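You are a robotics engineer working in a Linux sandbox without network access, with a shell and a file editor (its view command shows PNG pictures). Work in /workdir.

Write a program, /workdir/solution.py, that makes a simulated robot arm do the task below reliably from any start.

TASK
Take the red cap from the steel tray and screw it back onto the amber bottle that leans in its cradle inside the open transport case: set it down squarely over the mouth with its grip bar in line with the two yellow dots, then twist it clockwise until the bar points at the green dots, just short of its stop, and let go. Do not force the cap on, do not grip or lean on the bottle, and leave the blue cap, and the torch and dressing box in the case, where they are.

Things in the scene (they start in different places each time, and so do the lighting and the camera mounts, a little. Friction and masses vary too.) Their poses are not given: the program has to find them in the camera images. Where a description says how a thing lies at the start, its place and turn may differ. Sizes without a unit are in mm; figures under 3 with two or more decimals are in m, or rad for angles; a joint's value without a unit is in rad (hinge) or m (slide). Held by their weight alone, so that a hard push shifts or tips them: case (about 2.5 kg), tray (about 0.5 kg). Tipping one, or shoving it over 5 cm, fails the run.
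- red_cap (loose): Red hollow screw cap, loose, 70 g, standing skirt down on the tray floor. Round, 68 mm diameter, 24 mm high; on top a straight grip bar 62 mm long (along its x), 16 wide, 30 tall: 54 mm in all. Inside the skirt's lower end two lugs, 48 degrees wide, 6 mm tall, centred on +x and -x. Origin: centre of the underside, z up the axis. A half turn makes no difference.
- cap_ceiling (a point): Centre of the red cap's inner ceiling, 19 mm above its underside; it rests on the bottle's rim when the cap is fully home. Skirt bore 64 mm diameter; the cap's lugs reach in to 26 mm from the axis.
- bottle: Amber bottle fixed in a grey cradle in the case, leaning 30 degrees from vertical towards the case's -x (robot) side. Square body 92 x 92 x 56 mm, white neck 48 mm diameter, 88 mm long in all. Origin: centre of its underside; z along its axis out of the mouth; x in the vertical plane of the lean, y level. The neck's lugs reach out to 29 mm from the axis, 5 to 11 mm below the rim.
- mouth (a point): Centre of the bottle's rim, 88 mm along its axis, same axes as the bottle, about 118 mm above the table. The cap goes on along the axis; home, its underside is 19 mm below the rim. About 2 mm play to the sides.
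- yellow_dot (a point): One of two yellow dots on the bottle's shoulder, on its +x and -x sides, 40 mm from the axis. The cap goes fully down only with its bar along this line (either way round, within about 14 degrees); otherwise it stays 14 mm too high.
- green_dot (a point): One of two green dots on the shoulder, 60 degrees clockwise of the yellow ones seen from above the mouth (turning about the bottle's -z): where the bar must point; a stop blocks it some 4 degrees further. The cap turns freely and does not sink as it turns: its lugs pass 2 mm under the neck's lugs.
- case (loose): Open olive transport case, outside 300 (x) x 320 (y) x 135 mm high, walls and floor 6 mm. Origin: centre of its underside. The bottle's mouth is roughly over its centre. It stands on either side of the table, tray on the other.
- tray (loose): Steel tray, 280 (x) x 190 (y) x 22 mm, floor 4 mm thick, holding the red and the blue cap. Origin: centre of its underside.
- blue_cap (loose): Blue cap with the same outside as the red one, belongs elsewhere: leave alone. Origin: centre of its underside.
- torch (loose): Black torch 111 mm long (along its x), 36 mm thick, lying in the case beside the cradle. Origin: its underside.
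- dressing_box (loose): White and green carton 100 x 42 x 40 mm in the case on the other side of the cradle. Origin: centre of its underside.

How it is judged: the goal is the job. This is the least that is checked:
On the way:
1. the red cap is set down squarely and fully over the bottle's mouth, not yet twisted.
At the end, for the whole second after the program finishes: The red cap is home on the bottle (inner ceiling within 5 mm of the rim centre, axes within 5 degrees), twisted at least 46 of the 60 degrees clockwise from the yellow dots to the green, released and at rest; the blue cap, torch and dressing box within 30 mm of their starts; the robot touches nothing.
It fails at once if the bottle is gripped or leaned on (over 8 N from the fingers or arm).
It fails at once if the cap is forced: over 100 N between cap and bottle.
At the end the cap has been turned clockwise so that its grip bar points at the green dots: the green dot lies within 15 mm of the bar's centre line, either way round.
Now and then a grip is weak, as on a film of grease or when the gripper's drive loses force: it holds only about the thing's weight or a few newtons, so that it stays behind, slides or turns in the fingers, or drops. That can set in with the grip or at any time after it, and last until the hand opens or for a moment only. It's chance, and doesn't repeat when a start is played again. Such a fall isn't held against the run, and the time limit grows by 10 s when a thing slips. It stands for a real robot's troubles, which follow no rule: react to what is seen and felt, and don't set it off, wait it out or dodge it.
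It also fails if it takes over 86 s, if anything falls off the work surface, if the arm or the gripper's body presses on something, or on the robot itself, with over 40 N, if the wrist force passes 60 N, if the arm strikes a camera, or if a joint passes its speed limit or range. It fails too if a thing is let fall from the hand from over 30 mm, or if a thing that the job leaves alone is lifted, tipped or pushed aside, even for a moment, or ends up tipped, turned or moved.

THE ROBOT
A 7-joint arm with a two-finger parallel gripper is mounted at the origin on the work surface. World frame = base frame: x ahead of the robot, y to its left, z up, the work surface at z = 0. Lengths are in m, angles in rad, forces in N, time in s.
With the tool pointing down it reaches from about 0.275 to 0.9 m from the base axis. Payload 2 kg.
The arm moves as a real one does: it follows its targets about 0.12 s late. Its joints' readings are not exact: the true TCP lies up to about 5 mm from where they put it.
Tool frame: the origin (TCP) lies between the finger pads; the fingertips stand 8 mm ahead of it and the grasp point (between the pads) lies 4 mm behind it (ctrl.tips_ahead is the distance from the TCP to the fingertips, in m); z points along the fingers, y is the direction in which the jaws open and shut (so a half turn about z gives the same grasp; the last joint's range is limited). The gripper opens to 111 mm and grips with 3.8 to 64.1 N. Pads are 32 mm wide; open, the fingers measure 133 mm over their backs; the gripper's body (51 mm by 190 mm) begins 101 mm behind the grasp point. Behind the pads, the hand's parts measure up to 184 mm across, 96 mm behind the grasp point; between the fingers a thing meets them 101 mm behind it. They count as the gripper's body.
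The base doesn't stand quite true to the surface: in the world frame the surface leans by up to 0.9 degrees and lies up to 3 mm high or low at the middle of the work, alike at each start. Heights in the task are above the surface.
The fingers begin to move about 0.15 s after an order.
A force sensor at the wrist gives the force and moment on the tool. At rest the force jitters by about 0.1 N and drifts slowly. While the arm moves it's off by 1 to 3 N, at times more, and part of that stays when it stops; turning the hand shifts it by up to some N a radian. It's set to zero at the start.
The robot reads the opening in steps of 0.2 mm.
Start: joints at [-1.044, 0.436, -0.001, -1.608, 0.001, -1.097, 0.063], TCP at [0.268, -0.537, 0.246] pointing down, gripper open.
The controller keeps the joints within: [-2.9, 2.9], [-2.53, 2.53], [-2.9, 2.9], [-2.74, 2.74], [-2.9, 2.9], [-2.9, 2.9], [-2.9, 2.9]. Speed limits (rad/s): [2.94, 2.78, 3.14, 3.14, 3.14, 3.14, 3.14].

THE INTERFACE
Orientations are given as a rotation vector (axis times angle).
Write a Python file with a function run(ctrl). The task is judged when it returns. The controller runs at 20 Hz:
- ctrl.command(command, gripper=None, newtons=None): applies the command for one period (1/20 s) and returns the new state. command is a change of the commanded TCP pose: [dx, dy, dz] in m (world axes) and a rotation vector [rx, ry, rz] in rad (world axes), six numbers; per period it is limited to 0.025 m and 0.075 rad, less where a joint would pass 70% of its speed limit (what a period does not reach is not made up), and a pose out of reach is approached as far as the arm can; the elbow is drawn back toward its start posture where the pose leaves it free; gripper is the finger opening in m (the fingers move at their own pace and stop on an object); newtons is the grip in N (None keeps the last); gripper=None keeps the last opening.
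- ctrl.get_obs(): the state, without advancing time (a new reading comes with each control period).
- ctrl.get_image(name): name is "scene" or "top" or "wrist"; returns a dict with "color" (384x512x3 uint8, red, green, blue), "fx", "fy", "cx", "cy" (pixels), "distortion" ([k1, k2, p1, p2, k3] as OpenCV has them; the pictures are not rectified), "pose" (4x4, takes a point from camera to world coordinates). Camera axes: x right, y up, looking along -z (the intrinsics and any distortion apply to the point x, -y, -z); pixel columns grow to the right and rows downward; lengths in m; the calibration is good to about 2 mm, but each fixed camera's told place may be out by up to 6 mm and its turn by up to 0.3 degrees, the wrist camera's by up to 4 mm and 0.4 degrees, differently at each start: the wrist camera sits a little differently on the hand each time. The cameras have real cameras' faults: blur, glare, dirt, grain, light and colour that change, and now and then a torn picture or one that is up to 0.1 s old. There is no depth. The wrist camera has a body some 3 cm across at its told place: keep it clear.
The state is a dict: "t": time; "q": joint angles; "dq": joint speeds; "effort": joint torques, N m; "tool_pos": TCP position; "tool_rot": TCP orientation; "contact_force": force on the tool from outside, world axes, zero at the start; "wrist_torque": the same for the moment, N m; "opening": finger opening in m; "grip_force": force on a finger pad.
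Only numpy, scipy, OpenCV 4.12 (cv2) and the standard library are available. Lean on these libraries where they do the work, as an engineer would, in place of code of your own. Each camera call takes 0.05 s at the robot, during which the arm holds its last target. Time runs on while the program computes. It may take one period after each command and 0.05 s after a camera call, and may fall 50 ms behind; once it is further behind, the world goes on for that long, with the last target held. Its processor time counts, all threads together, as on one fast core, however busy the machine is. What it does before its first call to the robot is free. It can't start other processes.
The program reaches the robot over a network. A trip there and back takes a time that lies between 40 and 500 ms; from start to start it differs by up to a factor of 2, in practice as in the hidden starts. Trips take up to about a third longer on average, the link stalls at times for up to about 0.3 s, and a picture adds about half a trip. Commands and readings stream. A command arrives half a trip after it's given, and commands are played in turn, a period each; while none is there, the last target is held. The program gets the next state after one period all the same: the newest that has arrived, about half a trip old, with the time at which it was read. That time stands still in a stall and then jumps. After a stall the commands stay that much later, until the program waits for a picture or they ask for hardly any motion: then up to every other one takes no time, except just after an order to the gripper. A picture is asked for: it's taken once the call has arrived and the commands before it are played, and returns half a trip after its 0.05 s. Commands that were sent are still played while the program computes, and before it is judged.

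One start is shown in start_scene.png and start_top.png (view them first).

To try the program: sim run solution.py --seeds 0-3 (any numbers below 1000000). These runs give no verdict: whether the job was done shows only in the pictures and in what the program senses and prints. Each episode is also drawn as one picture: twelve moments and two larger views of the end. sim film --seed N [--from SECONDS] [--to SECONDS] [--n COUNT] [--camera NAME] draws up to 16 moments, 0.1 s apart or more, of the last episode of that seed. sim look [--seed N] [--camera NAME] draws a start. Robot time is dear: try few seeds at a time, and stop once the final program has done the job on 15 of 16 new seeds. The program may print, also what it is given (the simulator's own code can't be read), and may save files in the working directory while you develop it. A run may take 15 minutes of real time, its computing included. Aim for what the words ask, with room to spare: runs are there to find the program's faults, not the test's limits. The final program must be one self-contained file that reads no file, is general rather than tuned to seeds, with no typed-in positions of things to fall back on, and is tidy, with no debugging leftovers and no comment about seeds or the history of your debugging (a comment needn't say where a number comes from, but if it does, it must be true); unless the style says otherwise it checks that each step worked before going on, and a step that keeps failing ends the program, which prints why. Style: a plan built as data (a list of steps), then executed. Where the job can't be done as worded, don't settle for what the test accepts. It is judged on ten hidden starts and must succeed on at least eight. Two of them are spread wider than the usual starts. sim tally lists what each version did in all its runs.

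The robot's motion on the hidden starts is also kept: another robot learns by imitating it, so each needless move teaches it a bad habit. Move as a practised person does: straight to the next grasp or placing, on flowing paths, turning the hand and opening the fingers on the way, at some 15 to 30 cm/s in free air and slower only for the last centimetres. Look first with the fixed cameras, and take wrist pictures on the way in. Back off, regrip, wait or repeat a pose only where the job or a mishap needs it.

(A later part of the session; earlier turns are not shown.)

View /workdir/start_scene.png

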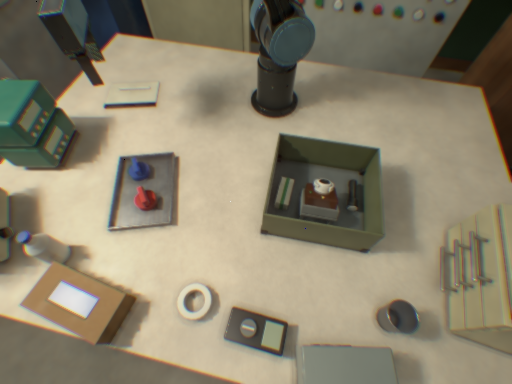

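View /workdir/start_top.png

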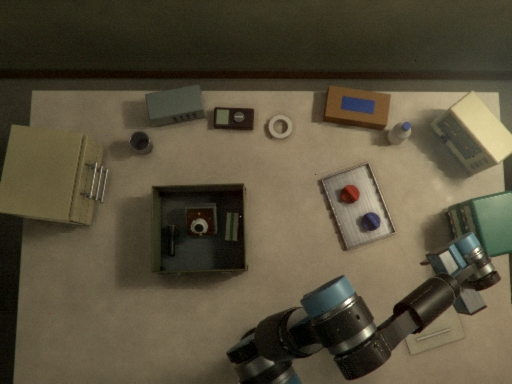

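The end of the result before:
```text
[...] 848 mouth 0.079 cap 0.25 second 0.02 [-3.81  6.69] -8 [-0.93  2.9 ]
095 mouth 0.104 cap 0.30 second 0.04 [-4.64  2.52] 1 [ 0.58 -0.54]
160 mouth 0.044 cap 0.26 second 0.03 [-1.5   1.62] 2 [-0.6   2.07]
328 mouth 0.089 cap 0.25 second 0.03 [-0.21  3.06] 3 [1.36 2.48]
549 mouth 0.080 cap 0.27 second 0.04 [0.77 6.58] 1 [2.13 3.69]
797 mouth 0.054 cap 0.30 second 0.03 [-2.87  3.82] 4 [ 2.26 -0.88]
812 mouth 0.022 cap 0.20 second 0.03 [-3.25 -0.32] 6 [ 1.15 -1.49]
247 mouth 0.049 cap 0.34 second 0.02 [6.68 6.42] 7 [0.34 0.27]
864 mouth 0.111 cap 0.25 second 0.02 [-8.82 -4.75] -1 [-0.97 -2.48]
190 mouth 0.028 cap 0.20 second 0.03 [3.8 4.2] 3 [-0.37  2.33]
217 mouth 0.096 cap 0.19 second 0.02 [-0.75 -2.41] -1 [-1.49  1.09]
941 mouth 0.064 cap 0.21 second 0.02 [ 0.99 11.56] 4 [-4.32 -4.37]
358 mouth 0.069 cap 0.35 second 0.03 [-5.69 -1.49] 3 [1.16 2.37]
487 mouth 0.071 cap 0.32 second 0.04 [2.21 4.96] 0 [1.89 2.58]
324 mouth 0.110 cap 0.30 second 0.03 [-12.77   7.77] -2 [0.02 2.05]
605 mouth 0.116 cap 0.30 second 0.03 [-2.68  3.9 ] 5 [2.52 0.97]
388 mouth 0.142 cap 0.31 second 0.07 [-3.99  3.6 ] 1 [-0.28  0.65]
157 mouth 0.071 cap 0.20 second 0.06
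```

```bash
cd /workdir && python3 -c "import solution" && awk 'length>110' solution.py; grep -n '#D' solution.py; wc -l solution.py; cat solution.py
```

```bash
cd /workdir && sim run solution.py --seeds 2000-2007 2>&1 | tail -60
```

```text
863 solution.py
"""Take the red cap from the tray and lock it onto the leaning bottle.

The fixed cameras find the cap and the bottle. One wrist picture refines the grasp. A second
shows the held cap and the mouth together, so that the errors of the camera's mount and of
the joints largely cancel. The cap is then set down by feel, twisted, let go and inspected.

Poses are 4x4 matrices. The "bottle" frame has the bottle's axes and its origin at the mouth.
Motions are planned for the cap's frame; `grip` is the pose of the tool in that frame.
"""
from collections import Counter, deque, namedtuple

import cv2
import numpy as np
from scipy.ndimage import uniform_filter1d
from scipy.optimize import least_squares
from scipy.spatial.transform import Rotation

cv2.setNumThreads(1)


# ---------------------------------------------------------------- geometry

def pose(position=(0, 0, 0), rotvec=(0, 0, 0)):
    T = np.eye(4)
    T[:3, :3] = cv2.Rodrigues(np.array(rotvec, float))[0]
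    T[:3, 3] = position
    return T


def lift(z):
    return pose((0, 0, z))


def spin(angle):
    return pose(rotvec=(0, 0, angle))


def apply(T, points):
    return np.asarray(points) @ T[:3, :3].T + T[:3, 3]


def relative(frame, T):
    return np.linalg.inv(frame) @ T


def rotvec(T):
    return Rotation.from_matrix(T[:3, :3]).as_rotvec()


def heading(T):
    return np.arctan2(T[1, 0], T[0, 0])


def circle(radius, z, n=48):
    a = np.arange(n) * 2 * np.pi / n
    return np.stack([radius * np.cos(a), radius * np.sin(a), np.full(n, z)], -1)


# ---------------------------------------------------------------- the things

CAP_RADIUS, CAP_HEIGHT, BAR_WIDTH = 0.034, 0.024, 0.016
# The cap as the cameras see it: its rounded edges put the outline just inside its nominal size.
SKIRT = np.vstack([circle(0.0334, 0), circle(0.0334, CAP_HEIGHT)])
BAR = np.array([[sx * 0.0302, sy * 0.0072, z] for z in (CAP_HEIGHT, 0.0532)
                for sx, sy in ((1, 1), (-1, 1), (-1, -1), (1, -1))])
BAR_FACES = [[0, 1, 5, 4], [1, 2, 6, 5], [2, 3, 7, 6], [3, 0, 4, 7], [4, 5, 6, 7]]
TRAY_FLOOR = 0.004

CASE_HALF, CASE_HEIGHT = np.array([0.150, 0.160]), 0.135
LEAN, MOUTH_HEIGHT = np.radians(30), 0.118
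BORE_RADIUS, DOT_RADIUS = 0.016, 0.004
HOME = -0.019  # the seated cap's underside, in the bottle frame
TWIST = -np.radians(60)
# The upper yellow dot and both green ones (the neck hides the lower yellow dot). The factor
# makes the range seen by the wrist camera agree with the depth at which the cap is felt to seat.
DOTS = 1.018 * np.array([[0.040 * np.cos(a), 0.040 * np.sin(a), -0.031]
                         for a in (0, TWIST, TWIST + np.pi)])

# ---------------------------------------------------------------- the way of working

PERIOD = 0.05
SWAY = 13  # moves are averaged over this many periods, about one swing of the arm, so that it rings less
# The hand is pitched on the bar. Over the bottle it then stands nearly upright, which keeps
# the wrist away from its singularity, and the wrist camera sees the mouth past the cap.
GRIP = pose((0, 0, 0.045), (0, np.radians(20), 0)) @ pose(rotvec=(np.pi, 0, 0))
PIVOT = 0.046  # the pads' height on the cap, about which it swings in a weak grip
OPENING, OPENING_FORCE = 0.045, 40.0
GRIP_FORCE = 10.0  # light, so that the bar slides in the fingers before the cap can be forced
HOVER = lift(0.07)  # over the cap, for the picture before the grasp
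LOOKOUT = pose((-0.034, 0, 0.08))  # over the mouth, for the picture before setting down
CARRY_HEIGHT = CASE_HEIGHT + 0.06
SEAT_TOLERANCE = 0.006
SPRING = 0.002  # how far the arm gives before the bar slides in the fingers
TOUCH, BLOCKED = 4.0, 8.0  # N along the bottle's axis: at the seat, and on the way there


class Setback(Exception):
    """A step did not work. `remedy` is a key of REMEDIES; without one the step is tried again."""

    def __init__(self, why, remedy=None):
        super().__init__(why)
        self.remedy = remedy


# ---------------------------------------------------------------- seeing

class View:
    """One picture with its calibration."""

    def __init__(self, shot):
        self.rgb = shot["color"].astype(np.float32)
        self.focal = np.array([shot["fx"], shot["fy"]])
        self.centre = np.array([shot["cx"], shot["cy"]])
        self.distortion = np.asarray(shot["distortion"], float)
        self.pose = np.asarray(shot["pose"]) @ np.diag([1.0, -1.0, -1.0, 1.0])
        self.eye = self.pose[:3, 3]

    def project(self, points):
        """Pixels of world points (as cv2.projectPoints, without the cost of its Jacobian)."""
        p = (points - self.eye) @ self.pose[:3, :3]
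        x, y = p[..., 0] / p[..., 2], p[..., 1] / p[..., 2]
        k1, k2, p1, p2, k3 = self.distortion
        r2 = np.minimum(x * x + y * y, 1.5)
        radial = 1 + r2 * (k1 + r2 * (k2 + r2 * k3))
        u = x * radial + 2 * p1 * x * y + p2 * (r2 + 2 * x * x)
        v = y * radial + 2 * p2 * x * y + p1 * (r2 + 2 * y * y)
        return np.stack([u, v], -1) * self.focal + self.centre

    def sample(self, pixels, image=None):
        image = self.rgb if image is None else image
        grid = pixels.reshape(-1, pixels.shape[-2], 2).astype(np.float32)
        values = cv2.remap(image, grid, None, cv2.INTER_LINEAR, borderMode=cv2.BORDER_REPLICATE)
        return values.reshape(pixels.shape[:-1] + image.shape[2:])


class Patch:
    """A rectangle of the xy plane of a frame, as a view shows it, resampled square-on."""

    def __init__(self, view, frame, half, step):
        x, y = np.meshgrid(*(np.arange(-h, h + step / 2, step) for h in np.broadcast_to(half, 2)),
                           indexing="ij")
        self.step, self.radius = step, np.hypot(x, y)
        self.points = apply(frame, np.stack([x, y, np.zeros_like(x)], -1))
        self.rgb = view.sample(view.project(self.points)) / 255

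    def ring(self, image, inner, outer):
        """The mean of an image over a ring about each point."""
        n = int(outer / self.step)
        r = np.hypot(*np.mgrid[-n:n + 1, -n:n + 1]) * self.step
        kernel = ((r >= inner) & (r <= outer)).astype(np.float32)
        return cv2.filter2D(image, -1, kernel / kernel.sum())

    def best(self, score, within=np.inf):
        index = np.where(self.radius <= within, score, -np.inf).argmax()
        return self.points.reshape(-1, 3)[index], score.flat[index]


def redness(rgb, dark=0.15):
    """High on the cap, lower on amber and cardboard, near zero on grey and well below `dark`."""
    r, g, b = cv2.split(rgb)
    return np.maximum(r - g - 0.5 * np.abs(g - b), 0) / (r + g + dark)


def darkest_channel(rgb):
    r, g, b = cv2.split(rgb)
    return np.minimum(np.minimum(r, g), b)


def work_area(view, height):
    """The arm's reach in front of it, at a height, with colours relative to the table's."""
    patch = Patch(view, pose((0.52, 0, height)), (0.36, 0.62), 0.004)
    patch.rgb /= np.percentile(patch.rgb[::4, ::4].reshape(-1, 3), 70, axis=0).astype(np.float32) + 1e-3
    return patch


def spot_mouth(top):
    """The mouth: a white ring, dark inside, on amber, in the shade of the case."""
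    area = work_area(top, MOUTH_HEIGHT)
    light = darkest_channel(area.rgb)
    white = area.ring(light, 0.015, 0.026) - np.maximum(area.ring(light, 0, 0.009),
                                                        area.ring(light, 0.034, 0.050))
    amber = area.ring(redness(area.rgb), 0.030, 0.050)
    shade = 0.7 - area.ring(np.minimum(light, 1), 0.05, 0.13)
    return area.best(np.maximum(white, 0) * np.sqrt(np.maximum(amber, 0)) * np.maximum(shade, 0))


def case_yaw(top, centre):
    """The turn of the case: the one at which its four walls give the sharpest outline."""
    along, out = np.meshgrid(np.linspace(-0.11, 0.11, 16), np.arange(0.12, 0.195, 0.002))
    yaws = np.radians(np.arange(-44, 45))
    side = (yaws[:, None] + np.arange(4) * np.pi / 2)[..., None, None]
    x = centre[0] + np.cos(side) * out - np.sin(side) * along
    y = centre[1] + np.sin(side) * out + np.cos(side) * along
    pixels = top.project(np.stack([x, y, np.full_like(x, CASE_HEIGHT)], -1))
    grey = np.log(cv2.cvtColor(top.rgb, cv2.COLOR_RGB2GRAY) + 10)
    profile = top.sample(pixels, grey).mean(-1)
    score = (profile[..., 2:] - profile[..., :-2]).max(-1).sum(-1)
    return np.average(yaws, weights=np.maximum(score - score.max() + 0.25 * np.ptp(score), 0))


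def spot_cap(patches, mouth):
    """The foot of the reddest cap-sized disc in several views of one patch, the bottle left out."""
    patch = patches[0]
    red = np.mean([redness(p.rgb, dark=0.5) for p in patches], axis=0)
    score = patch.ring(red, 0, 0.032) - patch.ring(red, 0.042, 0.056)
    score[np.linalg.norm(patch.points[..., :2] - mouth[:2], axis=-1) < 0.09] = 0
    point, strength = patch.best(score)
    return np.r_[point[:2], TRAY_FLOOR], strength


def cap_faces(view, cap):
    """The visible faces of a cap seen from above its top, as pixel polygons, back to front."""
    skirt, bar = (view.project(apply(cap, solid)).astype(np.float32) for solid in (SKIRT, BAR))
    faces = [cv2.convexHull(skirt)[:, 0], skirt[len(skirt) // 2:]]
    return faces + [bar[f] for f in BAR_FACES if cv2.contourArea(bar[f], True) < 0]


def cap_misfits(view, caps, size=80):
    """How badly each pose, slid onto the red blob, explains its outline and its shading."""
    corners = view.project(apply(caps[0], np.vstack([SKIRT, BAR])))
    centre, zoom = (corners.max(0) + corners.min(0)) / 2, size / (1.7 * np.ptp(corners, axis=0).max())
    grid = np.stack(np.meshgrid(np.arange(size), np.arange(size)), -1)
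    rgb = view.sample(centre + (grid - size / 2) / zoom)
    red = redness(rgb / 255)
    low, high = np.percentile(red, (40, 92))
    count, labels, stats, centroids = cv2.connectedComponentsWithStats(np.uint8(red > (low + high) / 2))
    if count < 2 or stats[1:, cv2.CC_STAT_AREA].max() < 0.04 * size ** 2:
        return np.zeros(len(caps))
    blob = 1 + stats[1:, cv2.CC_STAT_AREA].argmax()
    mask = np.uint8(labels == blob)
    cover = np.clip(2 * (red - low) / (high - low) - 0.5, 0, 1) * cv2.dilate(mask, None)
    core = cv2.erode(mask, None) > 0
    shade = rgb[..., 0][core]

    def paint(faces, shift):
        image = np.zeros((size, size), np.uint8)
        for i, face in enumerate(faces):
            cv2.fillConvexPoly(image, np.int32((face + shift) * 16), i + 1, shift=4)
        return image

    misfits = []
    for cap in caps:
        faces = [(face - centre) * zoom + size / 2 for face in cap_faces(view, cap)]
        m = cv2.moments(paint(faces, 0), True)
        image = paint(faces, centroids[blob] - np.array([m["m10"], m["m01"]]) / m["m00"])
        face = image[core]
        tones = np.bincount(face, shade) / np.maximum(np.bincount(face), 1)
        misfits.append(np.log(np.var(shade - tones[face]) + 1) + np.log(np.sum((cover - (image > 0)) ** 2)))
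    return np.array(misfits)


def turned_to_match(views, cap):
    """The standing cap, turned by up to a quarter turn so that its bar fits the views."""
    caps = [cap @ spin(a) for a in np.radians(np.arange(-90, 90, 7.5))]
    return caps[sum(cap_misfits(view, caps) for view in views).argmin()]


def find_edges(view, image, pixels, normals, reach):
    """The places where an image falls most steeply along the normals, and the falls' sizes."""
    offsets = np.arange(-reach - 2, reach + 2.01, 0.5)
    profile = view.sample(pixels[:, None] + offsets[:, None] * normals[:, None], image)
    fall = profile[:, :-2] - profile[:, 2:]
    window = fall[:, 3:-3].argmax(1)[:, None] + np.arange(7)
    fall = np.take_along_axis(fall, window, 1)
    weight = np.maximum(fall - 0.3 * fall[:, 3:4], 1e-6)
    shift = np.average(offsets[1:-1][window], axis=1, weights=weight)
    return pixels + shift[:, None] * normals, fall.sum(1) / 2


def offset_pose(guess, spread, x, pivot=0.0):
    """A guess, shifted and turned by x (in units of the six standard deviations `spread`)
    about a point on its z axis."""
    return guess @ lift(pivot) @ pose(*np.reshape(x * spread, (2, 3))) @ lift(-pivot)


def cap_outline(view, cap):
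    """Points of the cap (own frame) on its outline in a view, with outward pixel normals.

    The skirt's flanks are left out: seen at a grazing angle, they mirror their surroundings.
    """
    hulls = []
    for solid in (SKIRT, BAR):
        pixels = view.project(apply(cap, solid)).astype(np.float32)
        order = cv2.convexHull(pixels, returnPoints=False)[:, 0]
        hulls.append((solid[order], pixels[order]))
    points, normals = [], []
    for (corners, pixels), (_, other) in zip(hulls, hulls[::-1]):
        for i in range(len(corners)):
            side = pixels[i] - pixels[i - 1]
            length = np.hypot(*side)
            count = int(length / 2.5) + 1
            for f in (np.arange(count) + 0.5) / count:
                if cv2.pointPolygonTest(other, (pixels[i - 1] + f * side).tolist(), True) < -1.5:
                    points.append(corners[i - 1] + f * (corners[i] - corners[i - 1]))
                    normals.append([side[1] / length, -side[0] / length])
    points, normals = np.array(points), np.array(normals)
    sight = apply(np.linalg.inv(cap), view.eye) - points
    facing = (sight[:, :2] * points[:, :2]).sum(1) / np.linalg.norm(sight, axis=1) / CAP_RADIUS
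    keep = (points[:, 2] > CAP_HEIGHT - 1e-6) | (facing > 0.3)
    return points[keep], normals[keep]


CapFit = namedtuple("CapFit", "pose skirt bar")


def fit_cap(view, guess, spread, reaches, held=False):
    """The cap's pose from its outline, with the shares of the skirt's outline and of the bar's
    that the picture bears out. Of a `held` cap, the parts behind the fingers are left out."""
    red = view.rgb[..., 0] - 1.5 * view.rgb[..., 1]
    x, cap, pivot = np.zeros(6), guess, PIVOT if held else 0.0
    for reach in reaches:
        points, normals = cap_outline(view, cap)
        if held:
            on_bar = points[:, 2] > CAP_HEIGHT + 1e-6
            clear = np.where(on_bar, np.abs(points[:, 1]) < 0.005, points[:, 0] > -0.022)
            points, normals = points[clear], normals[clear]
        edges, size = find_edges(view, red, view.project(apply(cap, points)), normals, reach)
        seen = size > max(0.25 * np.percentile(size, 75), 8)
        if seen.sum() < 15:
            return CapFit(guess, 0.0, 0.0)

        def misses(T):
            return ((view.project(apply(T, points)) - edges) * normals).sum(1) * seen

        def residuals(x):
            """Cauchy's loss for the edges, a quadratic one for straying from the guess."""
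            m = misses(offset_pose(guess, spread, x, pivot)) * 4 / reach
            return np.r_[np.sign(m) * np.sqrt(np.log1p(m * m)), x]

        x = least_squares(residuals, x, method="lm", xtol=1e-3, ftol=3e-3, max_nfev=70).x
        cap = offset_pose(guess, spread, x, pivot)
    bar, gap = points[:, 2] > CAP_HEIGHT + 1e-6, np.where(seen, np.abs(misses(cap)), np.inf)
    return CapFit(cap, np.mean(gap[~bar] < 1), np.sum(gap[bar] < 1.5) / max(bar.sum(), 4))
< truncated lines 335-503 >
...self.target[:3, 3], rotvec(target @ np.linalg.inv(self.target))]
        self.state = self.ctrl.command(change, gripper, newtons)
        self.target = target

    def hold(self, seconds, until=lambda: False, gripper=None, newtons=GRIP_FORCE):
        """Stand still for a time, or until a condition is met; says whether it was."""
        for _ in range(round(seconds / PERIOD)):
            self.step(self.target, gripper, newtons)
            gripper = None
            if until():
                return True
        return False

    def settle(self):
        """Wait for the readings, which come late, to show the arm at rest."""
        start, recent = self.state["t"], {}

        def at_rest():
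            now = self.state["t"]
            recent[now] = self.state["tool_pos"]
            places = [place for t, place in recent.items() if t > now - 0.18]
            return now > start + 0.7 and len(places) > 2 and np.ptp(places, axis=0).max() < 0.0004

        self.hold(1.5, at_rest)

    def catch_up(self):
        """At rest: start afresh from the arm's real pose if the controller has cut a move short."""
        gap = relative(self.target, self.tool())
        if np.linalg.norm(gap[:3, 3]) > 0.006 or np.linalg.norm(rotvec(gap)) > 0.02:
            self.settle()
            self.target = self.tool()

    def move(self, goal, until=lambda: False, gripper=None, **path):
        """Take the cap's frame to a goal; brakes and returns True if the condition is met first."""
        start = self.aim()
        rows = trajectory(start, goal, **path)
        facing = pose(rotvec=rotvec(start)) @ self.grip
        index, pace, stopped = -1.0, 1.0, False
        while index < len(rows) - 1 and pace > 0.05:
            index = min(index + pace, len(rows) - 1)
            row = np.array([np.interp(index, np.arange(len(rows)), column) for column in rows.T])
            before = self.target
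            self.step(pose(row[:3], row[3:]) @ facing, gripper)
            gripper = None
            stopped = stopped or until()
            if stopped:
                speed = np.linalg.norm(self.target[:3, 3] - before[:3, 3]) / PERIOD
                pace *= min(0.7, 1 - 0.06 / max(speed, 0.06))
        return stopped

    def look(self, camera):
        if camera == "wrist":
            self.hold(0.2)
        view = View(self.ctrl.get_image(camera))
        self.state = self.ctrl.get_obs()
        self.catch_up()
        return view


# ---------------------------------------------------------------- the steps

class Job:
    """The arm, and the poses of the things as far as they are known."""

    def __init__(self, ctrl):
        self.arm = Arm(ctrl)
        self.cap = self.case = self.bottle = None
        self.tray_spot = None  # where the cap stood at first

    def wall_gap(self, T):
        """How far a place is outside the case, seen from above; negative inside."""
        return np.max(np.abs(relative(self.case, T)[:2, 3]) - CASE_HALF)

    def travel(self, goal, **options):
        """Go to a pose in one arc that clears the walls of the case."""
        start = self.arm.aim()
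        far = np.linalg.norm(goal[:2, 3] - start[:2, 3]) > 0.04
        low = [T for T in (start, goal) if far and T[2, 3] < CARRY_HEIGHT - 0.04]
        radius = min([0.18] + [max(2 * self.wall_gap(T) - 0.08, 0.04) for T in low])
        via = [np.r_[T[:2, 3], CARRY_HEIGHT] for T in low]
        turning = (0.15 if low and low[0] is start else 0, 0.9)
        return self.arm.move(goal, via=via, radius=radius, turning=turning, **options)

    def lead_in(self, T):
        """A waypoint on a pose's axis, if the hand is coming from well above it."""
        return [apply(T, (0, 0, 0.035))] if relative(T, self.arm.aim())[2, 3] > 0.05 else []

    def on_neck(self, cap):
        """Whether a cap with this pose is down over the bottle's neck."""
        offset = relative(self.bottle, cap)[:3, 3]
        return np.hypot(*offset[:2]) < 0.012 and abs(offset[2] - HOME) < 0.008


def facing_out(foot, yaw=None):
    """A standing cap's pose; of the two alike, the one that puts the wrist camera outboard."""
    outward = 0.5 * np.arctan2(foot[1], foot[0])
    turn = 0 if yaw is None else (yaw - outward + np.pi / 2) % np.pi - np.pi / 2
    return pose(foot, (0, 0, outward + turn))


def locate_cap(views, mouth):
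    """The standing cap's rough pose, from the fixed cameras."""
    foot, strength = spot_cap([work_area(view, TRAY_FLOOR + CAP_HEIGHT) for view in views], mouth)
    if strength < 0.06:
        raise Setback("the fixed cameras do not show the red cap")
    return turned_to_match(views, facing_out(foot))


def survey(job):
    """Find the bottle and the cap with the fixed cameras."""
    top, scene = job.arm.look("top"), job.arm.look("scene")
    mouth, strength = spot_mouth(top)
    if strength < 0.008:
        raise Setback("the top camera does not show the bottle's mouth")
    job.case = pose(mouth, (0, 0, case_yaw(top, mouth)))
    job.bottle = job.case @ pose(rotvec=(0, -LEAN, 0))
    job.cap = locate_cap([top, scene], mouth)


def reach(job):
    """Go to just above the cap, turning the hand and setting the fingers on the way."""
    job.arm.forget_grip()
    job.travel(job.cap @ HOVER, gripper=OPENING)


def sight_cap(job):
    """Refine the standing cap's pose. The bar counts as found only if its end is seen to stick out."""
    view = job.arm.look("wrist")
    foot, _ = spot_cap([Patch(view, job.cap @ lift(CAP_HEIGHT), 0.1, 0.003)], job.bottle[:3, 3])
    fit = fit_standing_cap(view, pose(foot, rotvec(job.cap)), (0, 36, -36, 72, -72),
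                           (0.01, 0.01, 0.006, 0.003, 0.003, 0.15))
    if fit.skirt < 0.5:
        raise Setback("the wrist camera does not show the cap standing below the hand", "search")
    foot = np.r_[fit.pose[:2, 3], TRAY_FLOOR + np.clip((fit.pose[2, 3] - TRAY_FLOOR) / 2, -0.004, 0.004)]
    yaw = heading(fit.pose)
    if fit.bar < 0.5 or abs(heading(relative(job.cap, fit.pose))) > np.radians(45):
        job.cap = facing_out(foot, yaw)
        raise Setback("the bar's direction needs a second look", "pick again")
    job.cap = pose(foot, (0, 0, yaw))
    if job.tray_spot is None:
        job.tray_spot = job.cap


def grasp(job):
    """Go down over the bar and close the fingers on it."""
    arm = job.arm
    rest, remedy = arm.state["contact_force"], "retake" if job.on_neck(job.cap) else "pick again"

    def bumped():
        return np.linalg.norm(arm.state["contact_force"] - rest) > 12

    if arm.move(job.cap, until=bumped, via=job.lead_in(job.cap), radius=0.03, speed=0.15,
                slow=[(0.012, 0.06)], turning=(0, 0.6)):
        raise Setback("the fingers met something on the way down", remedy)
    if not arm.hold(2.0, gripper=0.0, until=lambda: arm.firm() and arm.holding()):
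        raise Setback("the fingers have no firm hold of the bar", remedy)


def carry(job):
    """Lift the cap and take it to the lookout. A weak grip over the tray is not carried on with."""
    arm = job.arm

    def over_tray():
        return np.linalg.norm(arm.cap()[:2, 3] - job.tray_spot[:2, 3]) < 0.03

    if job.travel(job.bottle @ LOOKOUT, until=lambda: not arm.holding() or (over_tray() and not arm.firm())):
        remedy = "pick again" if over_tray() else "search"
        arm.settle()
        if arm.holding():
            raise Setback("the grip is weak", "regrip")
        raise Setback("the cap has left the fingers", remedy)


def measure_grip(job, remedy):
    """Take a wrist picture and learn from it how the cap sits in the fingers."""
    arm = job.arm
    view = arm.look("wrist")
    if not arm.holding():
        raise Setback("the cap has left the fingers", "search")
    tool = view.pose @ arm.tool_in_camera
    fit = fit_held_cap(view, tool @ np.linalg.inv(GRIP))
    if fit.skirt < 0.55:
        raise Setback("the wrist camera does not show the cap in the fingers", remedy)
    arm.grip = relative(fit.pose, tool)
    return view


def sight_mouth(job):
    """Measure the held cap and the bottle in one picture."""
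    view = measure_grip(job, "look again")
    shift = GRIP @ np.linalg.inv(job.arm.grip)
    if abs(rotvec(shift)[1]) > np.radians(10) or shift[2, 3] < -0.012:
        raise Setback("the cap has shifted in the fingers", "regrip")
    bottle = fit_bottle(view, job.bottle)
    if bottle is None:
        raise Setback("the wrist camera does not show the mouth and its dots", "look again")
    job.bottle, job.cap = bottle, bottle @ lift(HOME)


def seat(job):
    """Go down the bottle's axis until the cap is felt to rest on the rim."""
    arm = job.arm
    rest = arm.state["contact_force"]

    def depth():
        return relative(job.bottle, arm.cap())[2, 3]

    def push():
        return (arm.state["contact_force"] - rest) @ job.bottle[:3, 2]

    def felt():
        return push() > (TOUCH if depth() < HOME + SEAT_TOLERANCE / 2 else BLOCKED) or not arm.holding()

    if not arm.move(job.cap @ lift(-0.005), until=felt, via=job.lead_in(job.bottle), radius=0.025,
                    speed=0.12, slow=[(0.033, 0.028), (0.009, 0.009)], turning=(0, 0.5)):
        arm.hold(1.0, until=felt)
    if not arm.holding():
        raise Setback("the cap has left the fingers", "search")
    if depth() > HOME + SEAT_TOLERANCE:
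        raise Setback("the cap stopped short of its seat", "set down again")
    seated = push() > TOUCH and arm.firm()
    # The readings come late, so the hand has gone on a little: take the pressure off again.
    arm.step(job.bottle @ lift(min(depth(), relative(job.bottle, arm.aim())[2, 3] + SPRING)) @ arm.grip)
    if not seated:
        raise Setback("the cap was not felt to seat", "look at the seat")


def twist(job):
    """Turn the seated cap about the bottle's axis, from the yellow dots to the green."""
    arm = job.arm
    goal = job.bottle @ lift(relative(job.bottle, arm.aim())[2, 3]) @ spin(TWIST)
    arm.move(goal)
    if not arm.hold(1.5, until=lambda: abs(heading(relative(goal, arm.cap()))) < np.radians(2)):
        arm.catch_up()
        raise Setback("the hand did not turn all the way")
    job.cap = goal


def open_fingers(job):
    """Open the fingers, with more force if they stick."""
    arm = job.arm

    def parted():
        return arm.state["opening"] > BAR_WIDTH + 0.008

    if not (arm.hold(1.0, parted, OPENING) or arm.hold(2.0, parted, OPENING, OPENING_FORCE)):
        raise Setback("the fingers do not open")
    arm.forget_grip()


def withdraw(job):
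    """Draw the open hand back along the cap's axis."""
    job.arm.move(job.cap @ HOVER, speed=0.18)


def sight_on_bottle(job, view):
    """Look for the cap on the bottle's neck; says whether it is there, and notes its pose."""
    turned = np.degrees(heading(relative(job.bottle, job.cap)))
    turns = sorted((0, -20, -40, -60), key=lambda turn: abs(turn - turned))
    fit = fit_standing_cap(view, job.bottle @ lift(HOME), turns, (0.004, 0.004, 0.004, 0.01, 0.01, 0.15))
    if fit.skirt < 0.45 or fit.bar < 0.4 or not job.on_neck(fit.pose):
        return False
    seen = relative(job.bottle, fit.pose)
    job.cap = job.bottle @ pose((*seen[:2, 3], HOME), (0, 0, heading(seen)))
    return True


def inspect(job):
    """Check that the cap has stayed on and twisted; let go, it rolls back by a few degrees."""
    if not sight_on_bottle(job, job.arm.look("wrist")):
        raise Setback("the wrist camera does not show the cap on the bottle", "inspect again")
    turned = heading(relative(job.bottle, job.cap))
    if turned > TWIST + np.radians(13):
        raise Setback(f"the cap is twisted by only {-np.degrees(turned):.0f} degrees", "twist on")
    print(f"The cap is seen on the bottle, twisted by about {-np.degrees(turned):.0f} degrees.")


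# ---------------------------------------------------------------- steps for mishaps

def shift_view(job):
    """Move a little, to get past glare or dirt on the lens."""
    job.arm.move(job.arm.aim() @ pose((-0.01, 0, 0.015)))


def back_off(job):
    """Draw the cap back along the axis to the lookout."""
    job.arm.move(job.bottle @ LOOKOUT, via=[apply(job.bottle, (0, 0, 0.03))], radius=0.02, speed=0.12)


def sight_seat(job):
    """When the seat was not felt, see whether the cap is down all the same."""
    measure_grip(job, "set down again")
    if not job.on_neck(job.arm.cap()):
        raise Setback("the cap is not down over the neck", "set down again")


def renew_grip(job):
    """With the cap safe on the neck, open and close the fingers if their grip is weak."""
    arm = job.arm
    if not arm.firm():
        arm.hold(1.0, gripper=BAR_WIDTH + 0.01, until=lambda: not arm.holding())
        if not arm.hold(2.0, gripper=0.0, until=lambda: arm.firm() and arm.holding()):
            raise Setback("the fingers have no firm hold of the bar")


def put_back(job):
    """Stand the cap on the tray, to take it afresh."""
    arm = job.arm
    job.cap = job.tray_spot
    if job.travel(job.cap @ lift(0.008), until=lambda: not arm.holding(), slow=[(0.035, 0.04)]):
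        raise Setback("the cap has left the fingers", "search")
    arm.settle()


def find_cap(job):
    """Look for a cap that has got away: on the bottle first, then wherever it may have fallen."""
    arm = job.arm
    if np.linalg.norm(arm.cap()[:3, 3] - job.bottle[:3, 3]) < 0.12:
        arm.move(job.bottle @ lift(HOME) @ HOVER, speed=0.15)
        if sight_on_bottle(job, arm.look("wrist")):
            raise Setback("the cap is on the bottle's neck", "twist on")
    job.cap = locate_cap([arm.look("top"), arm.look("scene")], job.bottle[:3, 3])
    if job.wall_gap(job.cap) < 0.09:
        raise Setback("the cap has fallen in or against the case, where the hand cannot take it")


# ---------------------------------------------------------------- the plan

PICK = [reach, sight_cap, grasp]
SET_DOWN = [sight_mouth, seat]
LOCK = [twist, open_fingers, withdraw, inspect]
WHOLE_JOB = PICK + [carry] + SET_DOWN + LOCK
PLAN = [survey] + WHOLE_JOB
REMEDIES = {
    "pick again": WHOLE_JOB,
    "search": [open_fingers, find_cap] + WHOLE_JOB,
    "regrip": [put_back, open_fingers] + WHOLE_JOB,
    "look again": [shift_view] + SET_DOWN + LOCK,
    "set down again": [back_off] + SET_DOWN + LOCK,
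    "look at the seat": [sight_seat, renew_grip] + LOCK,
    "twist on": [grasp] + LOCK,
    "retake": [open_fingers, withdraw, inspect],
    "inspect again": [shift_view, inspect],
}
TRIES = 4


def run(ctrl):
    job, steps, failures = Job(ctrl), deque(PLAN), Counter()
    while steps:
        step = steps[0]
        try:
            step(job)
            steps.popleft()
        except Setback as setback:
            print(f"{step.__name__}: {setback}")
            failures[step] += 1
            if failures[step] >= TRIES:
                print(f"Giving up: {step.__name__} keeps failing.")
                return
            if setback.remedy:
                steps = deque(REMEDIES[setback.remedy])
```

```text
seed 2000: ran (21.09 s, 0.27 s of it while the program computed)
  peaks (forces smoothed over 0.04 s; joint_speed as a share of its limit): {'wrist_N': 20.98, 'joint_speed': 0.31}
  printed:
    The cap is seen on the bottle, twisted by about 54 degrees.
seed 2001: ran (20.93 s, 0.29 s of it while the program computed)
  peaks (forces smoothed over 0.04 s; joint_speed as a share of its limit): {'wrist_N': 21.23, 'joint_speed': 0.28}
  printed:
    The cap is seen on the bottle, twisted by about 56 degrees.
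seed 2002: ran (24.09 s, 0.26 s of it while the program computed)
  peaks (forces smoothed over 0.04 s; joint_speed as a share of its limit): {'wrist_N': 5.29, 'joint_speed': 0.28}
  printed:
    seat: the cap was not felt to seat
    The cap is seen on the bottle, twisted by about 57 degrees.
seed 2003: ran (19.2 s, 0.28 s of it while the program computed)
  peaks (forces smoothed over 0.04 s; joint_speed as a share of its limit): {'wrist_N': 18.2, 'joint_speed': 0.32}
  printed:
    The cap is seen on the bottle, twisted by about 57 degrees.
seed 2004: ran (28.85 s, 0.27 s of it while the program computed)
  peaks (forces smoothed over 0.04 s; joint_speed as a share of its limit): {'wrist_N': 18.81, 'joint_speed': 0.33}
  printed:
    carry: the grip is weak
    The cap is seen on the bottle, twisted by about 53 degrees.
seed 2005: ran (19.71 s, 0.24 s of it while the program computed)
  peaks (forces smoothed over 0.04 s; joint_speed as a share of its limit): {'wrist_N': 19.97, 'joint_speed': 0.23}
  printed:
    The cap is seen on the bottle, twisted by about 54 degrees.
seed 2006: ran (19.52 s, 0.27 s of it while the program computed)
  peaks (forces smoothed over 0.04 s; joint_speed as a share of its limit): {'wrist_N': 21.18, 'joint_speed': 0.34}
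  printed:
    The cap is seen on the bottle, twisted by about 56 degrees.
seed 2007: ran (20.48 s, 0.26 s of it while the program computed)
  peaks (forces smoothed over 0.04 s; joint_speed as a share of its limit): {'wrist_N': 22.64, 'joint_speed': 0.27}
  printed:
    The cap is seen on the bottle, twisted by about 54 degrees.
seed 2000 drawn, picture: /workdir/pics/film_77_2000.png
seed 2001 drawn, picture: /workdir/pics/film_77_2001.png
seed 2002 drawn, picture: /workdir/pics/film_77_2002.png
seed 2003 drawn, picture: /workdir/pics/film_77_2003.png
seed 2004 drawn, picture: /workdir/pics/film_77_2004.png
seed 2005 drawn, picture: /workdir/pics/film_77_2005.png
seed 2006 drawn, picture: /workdir/pics/film_77_2006.png
seed 2007 drawn, picture: /workdir/pics/film_77_2007.png
8 run
```

View /workdir/pics/film_77_2002.png

View /workdir/pics/film_77_2004.png

```bash
cd /workdir && sed -n 333,505p solution.py
```

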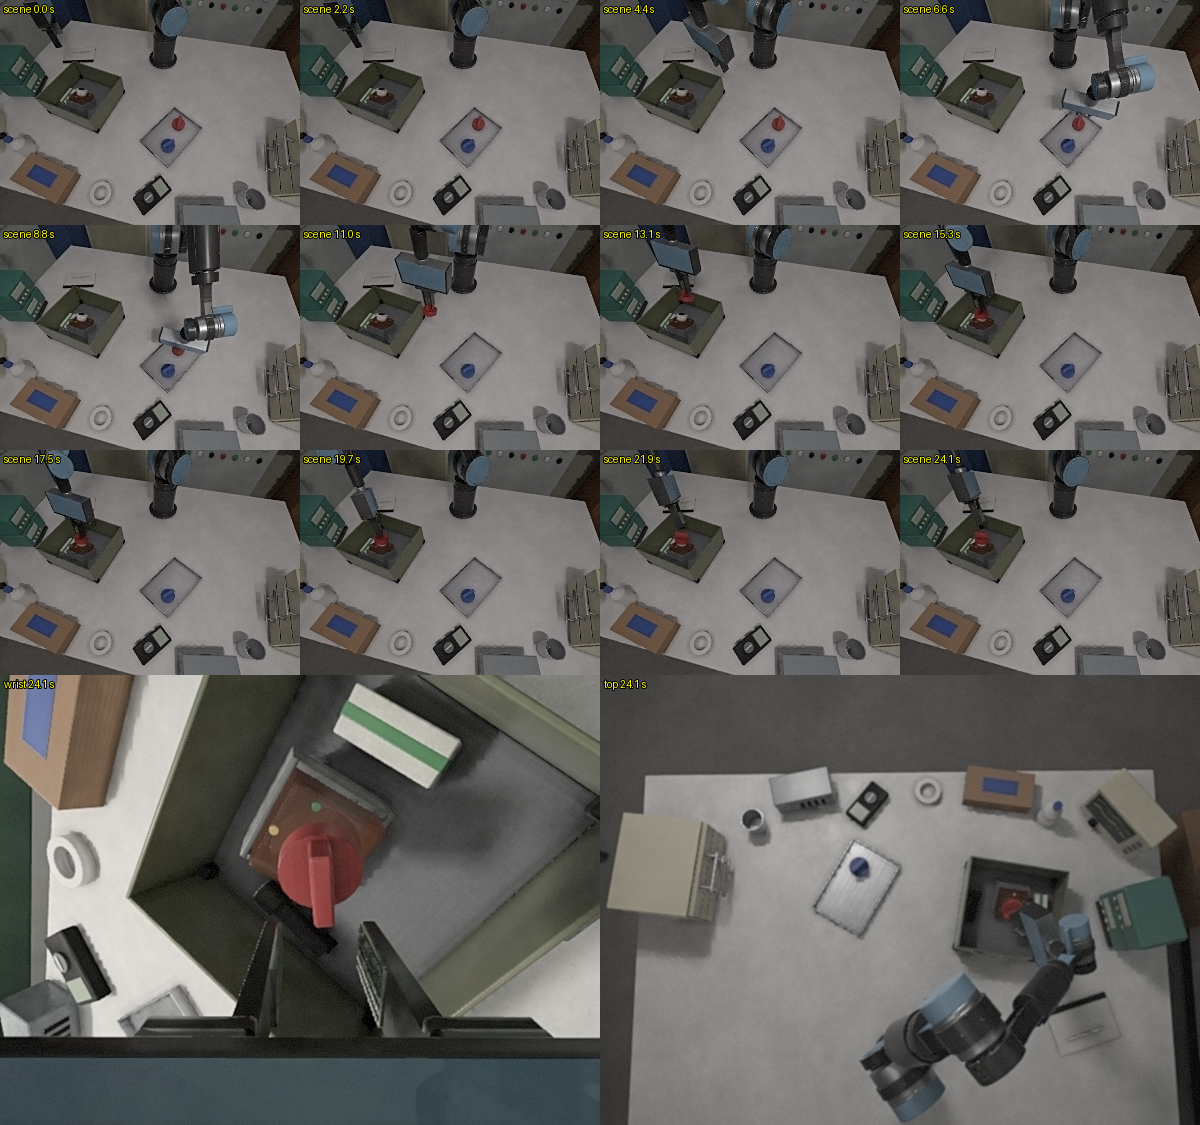

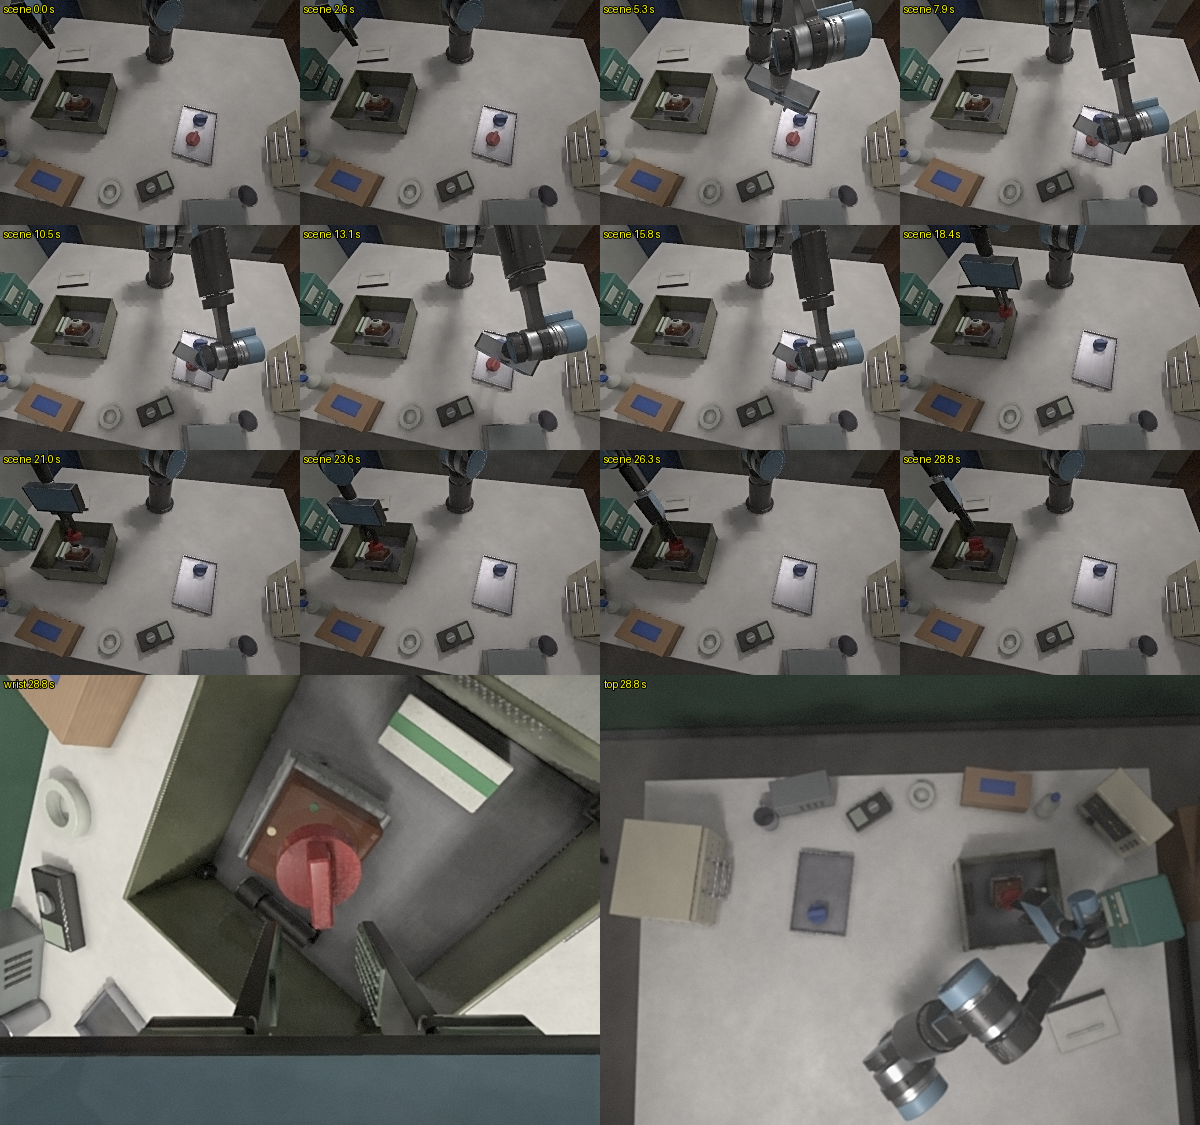

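```text
    return CapFit(cap, np.mean(gap[~bar] < 1), np.sum(gap[bar] < 1.5) / max(bar.sum(), 4))


def disc_centre(view, image, frame, radius, reach):
    """The pixel of the centre of a bright disc that lies about a frame's origin, and its roughness."""
    for _ in range(2):
        centre = view.project(frame[:3, 3])
        pixels = view.project(apply(frame, circle(radius, 0, 32)))
        tangents = np.roll(pixels, 1, 0) - np.roll(pixels, -1, 0)
        normals = tangents[:, ::-1] * [1, -1] / np.linalg.norm(tangents, axis=1)[:, None]
        normals *= np.sign(normals[0] @ (pixels[0] - centre))
        edges, _ = find_edges(view, image, pixels, normals, reach)
        # Unknowns: the shift in the disc's plane, and a growth all round, as glare causes.
        slopes = (view.project(apply(frame, np.eye(3)[:2] * 1e-3)) - centre).T
        model, gaps = np.c_[normals @ slopes, np.ones(len(normals))], ((edges - pixels) * normals).sum(1)
        weight = np.ones(len(gaps))
        for _ in range(5):
            x = np.linalg.lstsq(model * weight[:, None], gaps * weight, rcond=None)[0]
            weight = 1 / np.hypot(1, (model @ x - gaps) / 0.2)
        frame = frame @ pose((x[0] * 1e-3, x[1] * 1e-3, 0))
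    return view.project(frame[:3, 3]), np.median(np.abs(model @ x - gaps))


def find_dot(view, frame):
    """The pixel of the yellow or green dot near a frame's origin, and its roughness."""
    patch = Patch(view, frame, 0.014, 0.0005)
    tint = patch.rgb @ np.float32([-0.5, 1, -0.5])
    point, _ = patch.best(patch.ring(tint, 0, 0.003) - patch.ring(tint, 0.0048, 0.0065), 0.007)
    green = np.ascontiguousarray(view.rgb[..., 1])
    return disc_centre(view, green, pose(point, rotvec(frame)), DOT_RADIUS, 1.5)


def fit_bottle(view, guess):
    """The bottle's pose from its dark bore and at least two dots, or None if they do not agree."""
    patch = Patch(view, guess, 0.068, 0.001)
    light = darkest_channel(patch.rgb)
    point, _ = patch.best(patch.ring(light, 0.018, 0.023) - patch.ring(light, 0, 0.014), 0.045)
    guess = pose(point, rotvec(guess))
    found = [disc_centre(view, -cv2.cvtColor(view.rgb, cv2.COLOR_RGB2GRAY), guess, BORE_RADIUS, 3)]
    found += [find_dot(view, guess @ pose(dot)) for dot in DOTS]
    pixels, roughness = map(np.array, zip(*found))
    marks, spread = np.vstack([np.zeros(3), DOTS]), np.array([0.01, 0.01, 0.01, 0.012, 0.012, 0.03])

    def residuals(x, used):
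        misses = view.project(apply(offset_pose(guess, spread, x), marks[used])) - pixels[used]
        return np.r_[misses.ravel() / 0.15, x]

    for choices, limit in (([[0, 1, 2, 3]], 15), ([[0, 2, 3], [0, 1, 3], [0, 1, 2]], 5)):
        fits = [least_squares(residuals, np.zeros(6), method="lm", args=(used,))
                for used in choices if roughness[used].max() < 0.45]
        best = min(fits, key=lambda fit: fit.cost, default=None)
        if best is not None and best.cost < limit:
            return offset_pose(guess, spread, best.x)
    return None


def fit_standing_cap(view, guess, turns, spread):
    """The best fit among several starting turns (degrees); the first convincing one ends the search."""
    fits = []
    for turn in np.radians(turns):
        fits.append(fit_cap(view, guess @ spin(turn), np.array(spread), (12, 6, 3, 2)))
        if fits[-1].skirt > 0.6 and fits[-1].bar > 0.6:
            break
    return max(fits, key=lambda fit: fit.skirt + fit.bar)


def fit_held_cap(view, expected):
    """The pose of the cap in the fingers, between which it may have slid or swung.

    The outline tells little of a swing as such; it shows as a shift of the skirt along the bar.
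    """
    steady = np.array([0.006, 0.003, 0.006, 0.008, 0.008, 0.008])
    swinging = np.array([0.001, 0.003, 0.008, 0.008, 0.200, 0.008])
    fit = fit_cap(view, expected, steady, (10, 5, 2, 1.5), held=True)
    if fit.skirt > 0.6 and abs(relative(expected, fit.pose)[0, 3]) < 0.005:
        return fit
    fits = []
    for swing, slide in ((0, 0), (0, -0.012), (0, 0.008), (15, -0.005), (30, -0.005), (-15, -0.005)):
        guess = offset_pose(expected, 1.0, np.array([0, 0, slide, 0, np.radians(swing), 0]), PIVOT)
        fits.append(fit_cap(view, guess, swinging, (10, 5, 2, 1.5), held=True))
    return max(fits, key=lambda fit: fit.skirt + fit.bar / 4)


# ---------------------------------------------------------------- moving

def rounded_path(corners, radius, count=300):
    """Evenly spaced points along a polyline with rounded corners, and its length."""
    corners = np.asarray(corners, float)
    u = np.linspace(0, 1, 60)[:, None]
    pieces = [corners[:1]]
    for i in range(1, len(corners) - 1):
        ends = []
        for j in (i - 1, i + 1):
            leg = corners[j] - corners[i]
            share = 1.0 if j in (0, len(corners) - 1) else 0.5
            ends.append(corners[i] + leg * min(share, radius / (np.linalg.norm(leg) + 1e-9)))
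        pieces.append((1 - u) ** 2 * ends[0] + 2 * u * (1 - u) * corners[i] + u ** 2 * ends[1])
    points = np.vstack(pieces + [corners[-1:]])
    run_up = np.r_[0, np.cumsum(np.linalg.norm(np.diff(points, axis=0), axis=1))]
    even = np.linspace(0, run_up[-1], count)
    return np.stack([np.interp(even, run_up, axis) for axis in points.T], -1), run_up[-1]


def trajectory(start, goal, via=(), radius=0.1, speed=0.28, slow=(), turning=(0, 1)):
    """Positions and turns (rotation vectors from the start), a row per period, of a smooth move.

    `slow` lists (distance, speed) limits for the last stretch; `turning` is the part of the
    way over which the orientation changes.
    """
    points, length = rounded_path([start[:3, 3], *via, goal[:3, 3]], radius)
    turn = rotvec(goal @ np.linalg.inv(start))
    sweep = heading(goal) - heading(start)
    if abs(sweep) > np.pi / 2 and sweep * turn[2] < 0:  # the short way round would wind up the last joint
        turn *= 1 - 2 * np.pi / np.linalg.norm(turn)
    angle = np.linalg.norm(turn)
    u, du = np.linspace(0, 1, len(points), retstep=True)
    part = np.clip((u - turning[0]) / (turning[1] - turning[0]), 0, 1)
    turned = 0.5 * part + 0.5 * part * part * (3 - 2 * part)
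    limit = np.full_like(u, speed)
    for distance, last_speed in slow:
        limit[(1 - u) * length < distance] = last_speed
    bend = np.linalg.norm(np.gradient(np.gradient(points, du, axis=0), du, axis=0), axis=1)
    rate = 1 / np.max([length / limit + 0.01, angle * np.gradient(turned, du) / 1.1, np.sqrt(bend / 0.8)], 0)
    gain = 2 * du / max(length / 2.0, angle / 8.0, 0.002)
    rate[[0, -1]] = 0
    for i in range(1, len(u)):
        rate[i] = min(rate[i], np.sqrt(rate[i - 1] ** 2 + gain))
    for i in range(len(u) - 2, -1, -1):
        rate[i] = min(rate[i], np.sqrt(rate[i + 1] ** 2 + gain))
    times = np.r_[0, np.cumsum(2 * du / (rate[1:] + rate[:-1]))]
    ticks = np.arange(1 - SWAY // 2, times[-1] / PERIOD + SWAY // 2 + 1) * PERIOD
    progress = uniform_filter1d(np.interp(ticks, times, u), SWAY, mode="nearest")
    rows = np.c_[points, turned[:, None] * turn]
    return np.stack([np.interp(progress, u, column) for column in rows.T], -1)


class Arm:
    """Streams poses to the robot and keeps track of its target."""

    def __init__(self, ctrl):
        self.ctrl = ctrl
        camera = View(ctrl.get_image("wrist")).pose
        self.state = ctrl.get_obs()
        self.target = self.tool()
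        self.tool_in_camera = relative(camera, self.tool())
        self.grip = GRIP

    def tool(self):
        return pose(self.state["tool_pos"], self.state["tool_rot"])

    def cap(self):
        """Where the held cap is, by the newest reading."""
        return self.tool() @ np.linalg.inv(self.grip)

    def aim(self):
        """Where the held cap has been told to go."""
        return self.target @ np.linalg.inv(self.grip)

    def forget_grip(self):
        """Forget how the cap sat in the fingers, but not where the middle of the jaws was seen."""
        self.grip = pose((0, self.grip[1, 3], 0)) @ GRIP

    def holding(self):
        return -0.004 < self.state["opening"] - BAR_WIDTH < 0.008

    def firm(self):
        return self.state["grip_force"] > GRIP_FORCE / 2

    def step(self, target, gripper=None, newtons=GRIP_FORCE):
        change = np.r_[target[:3, 3] - self.target[:3, 3], rotvec(target @ np.linalg.inv(self.target))]
        self.state = self.ctrl.command(change, gripper, newtons)
        self.target = target
```

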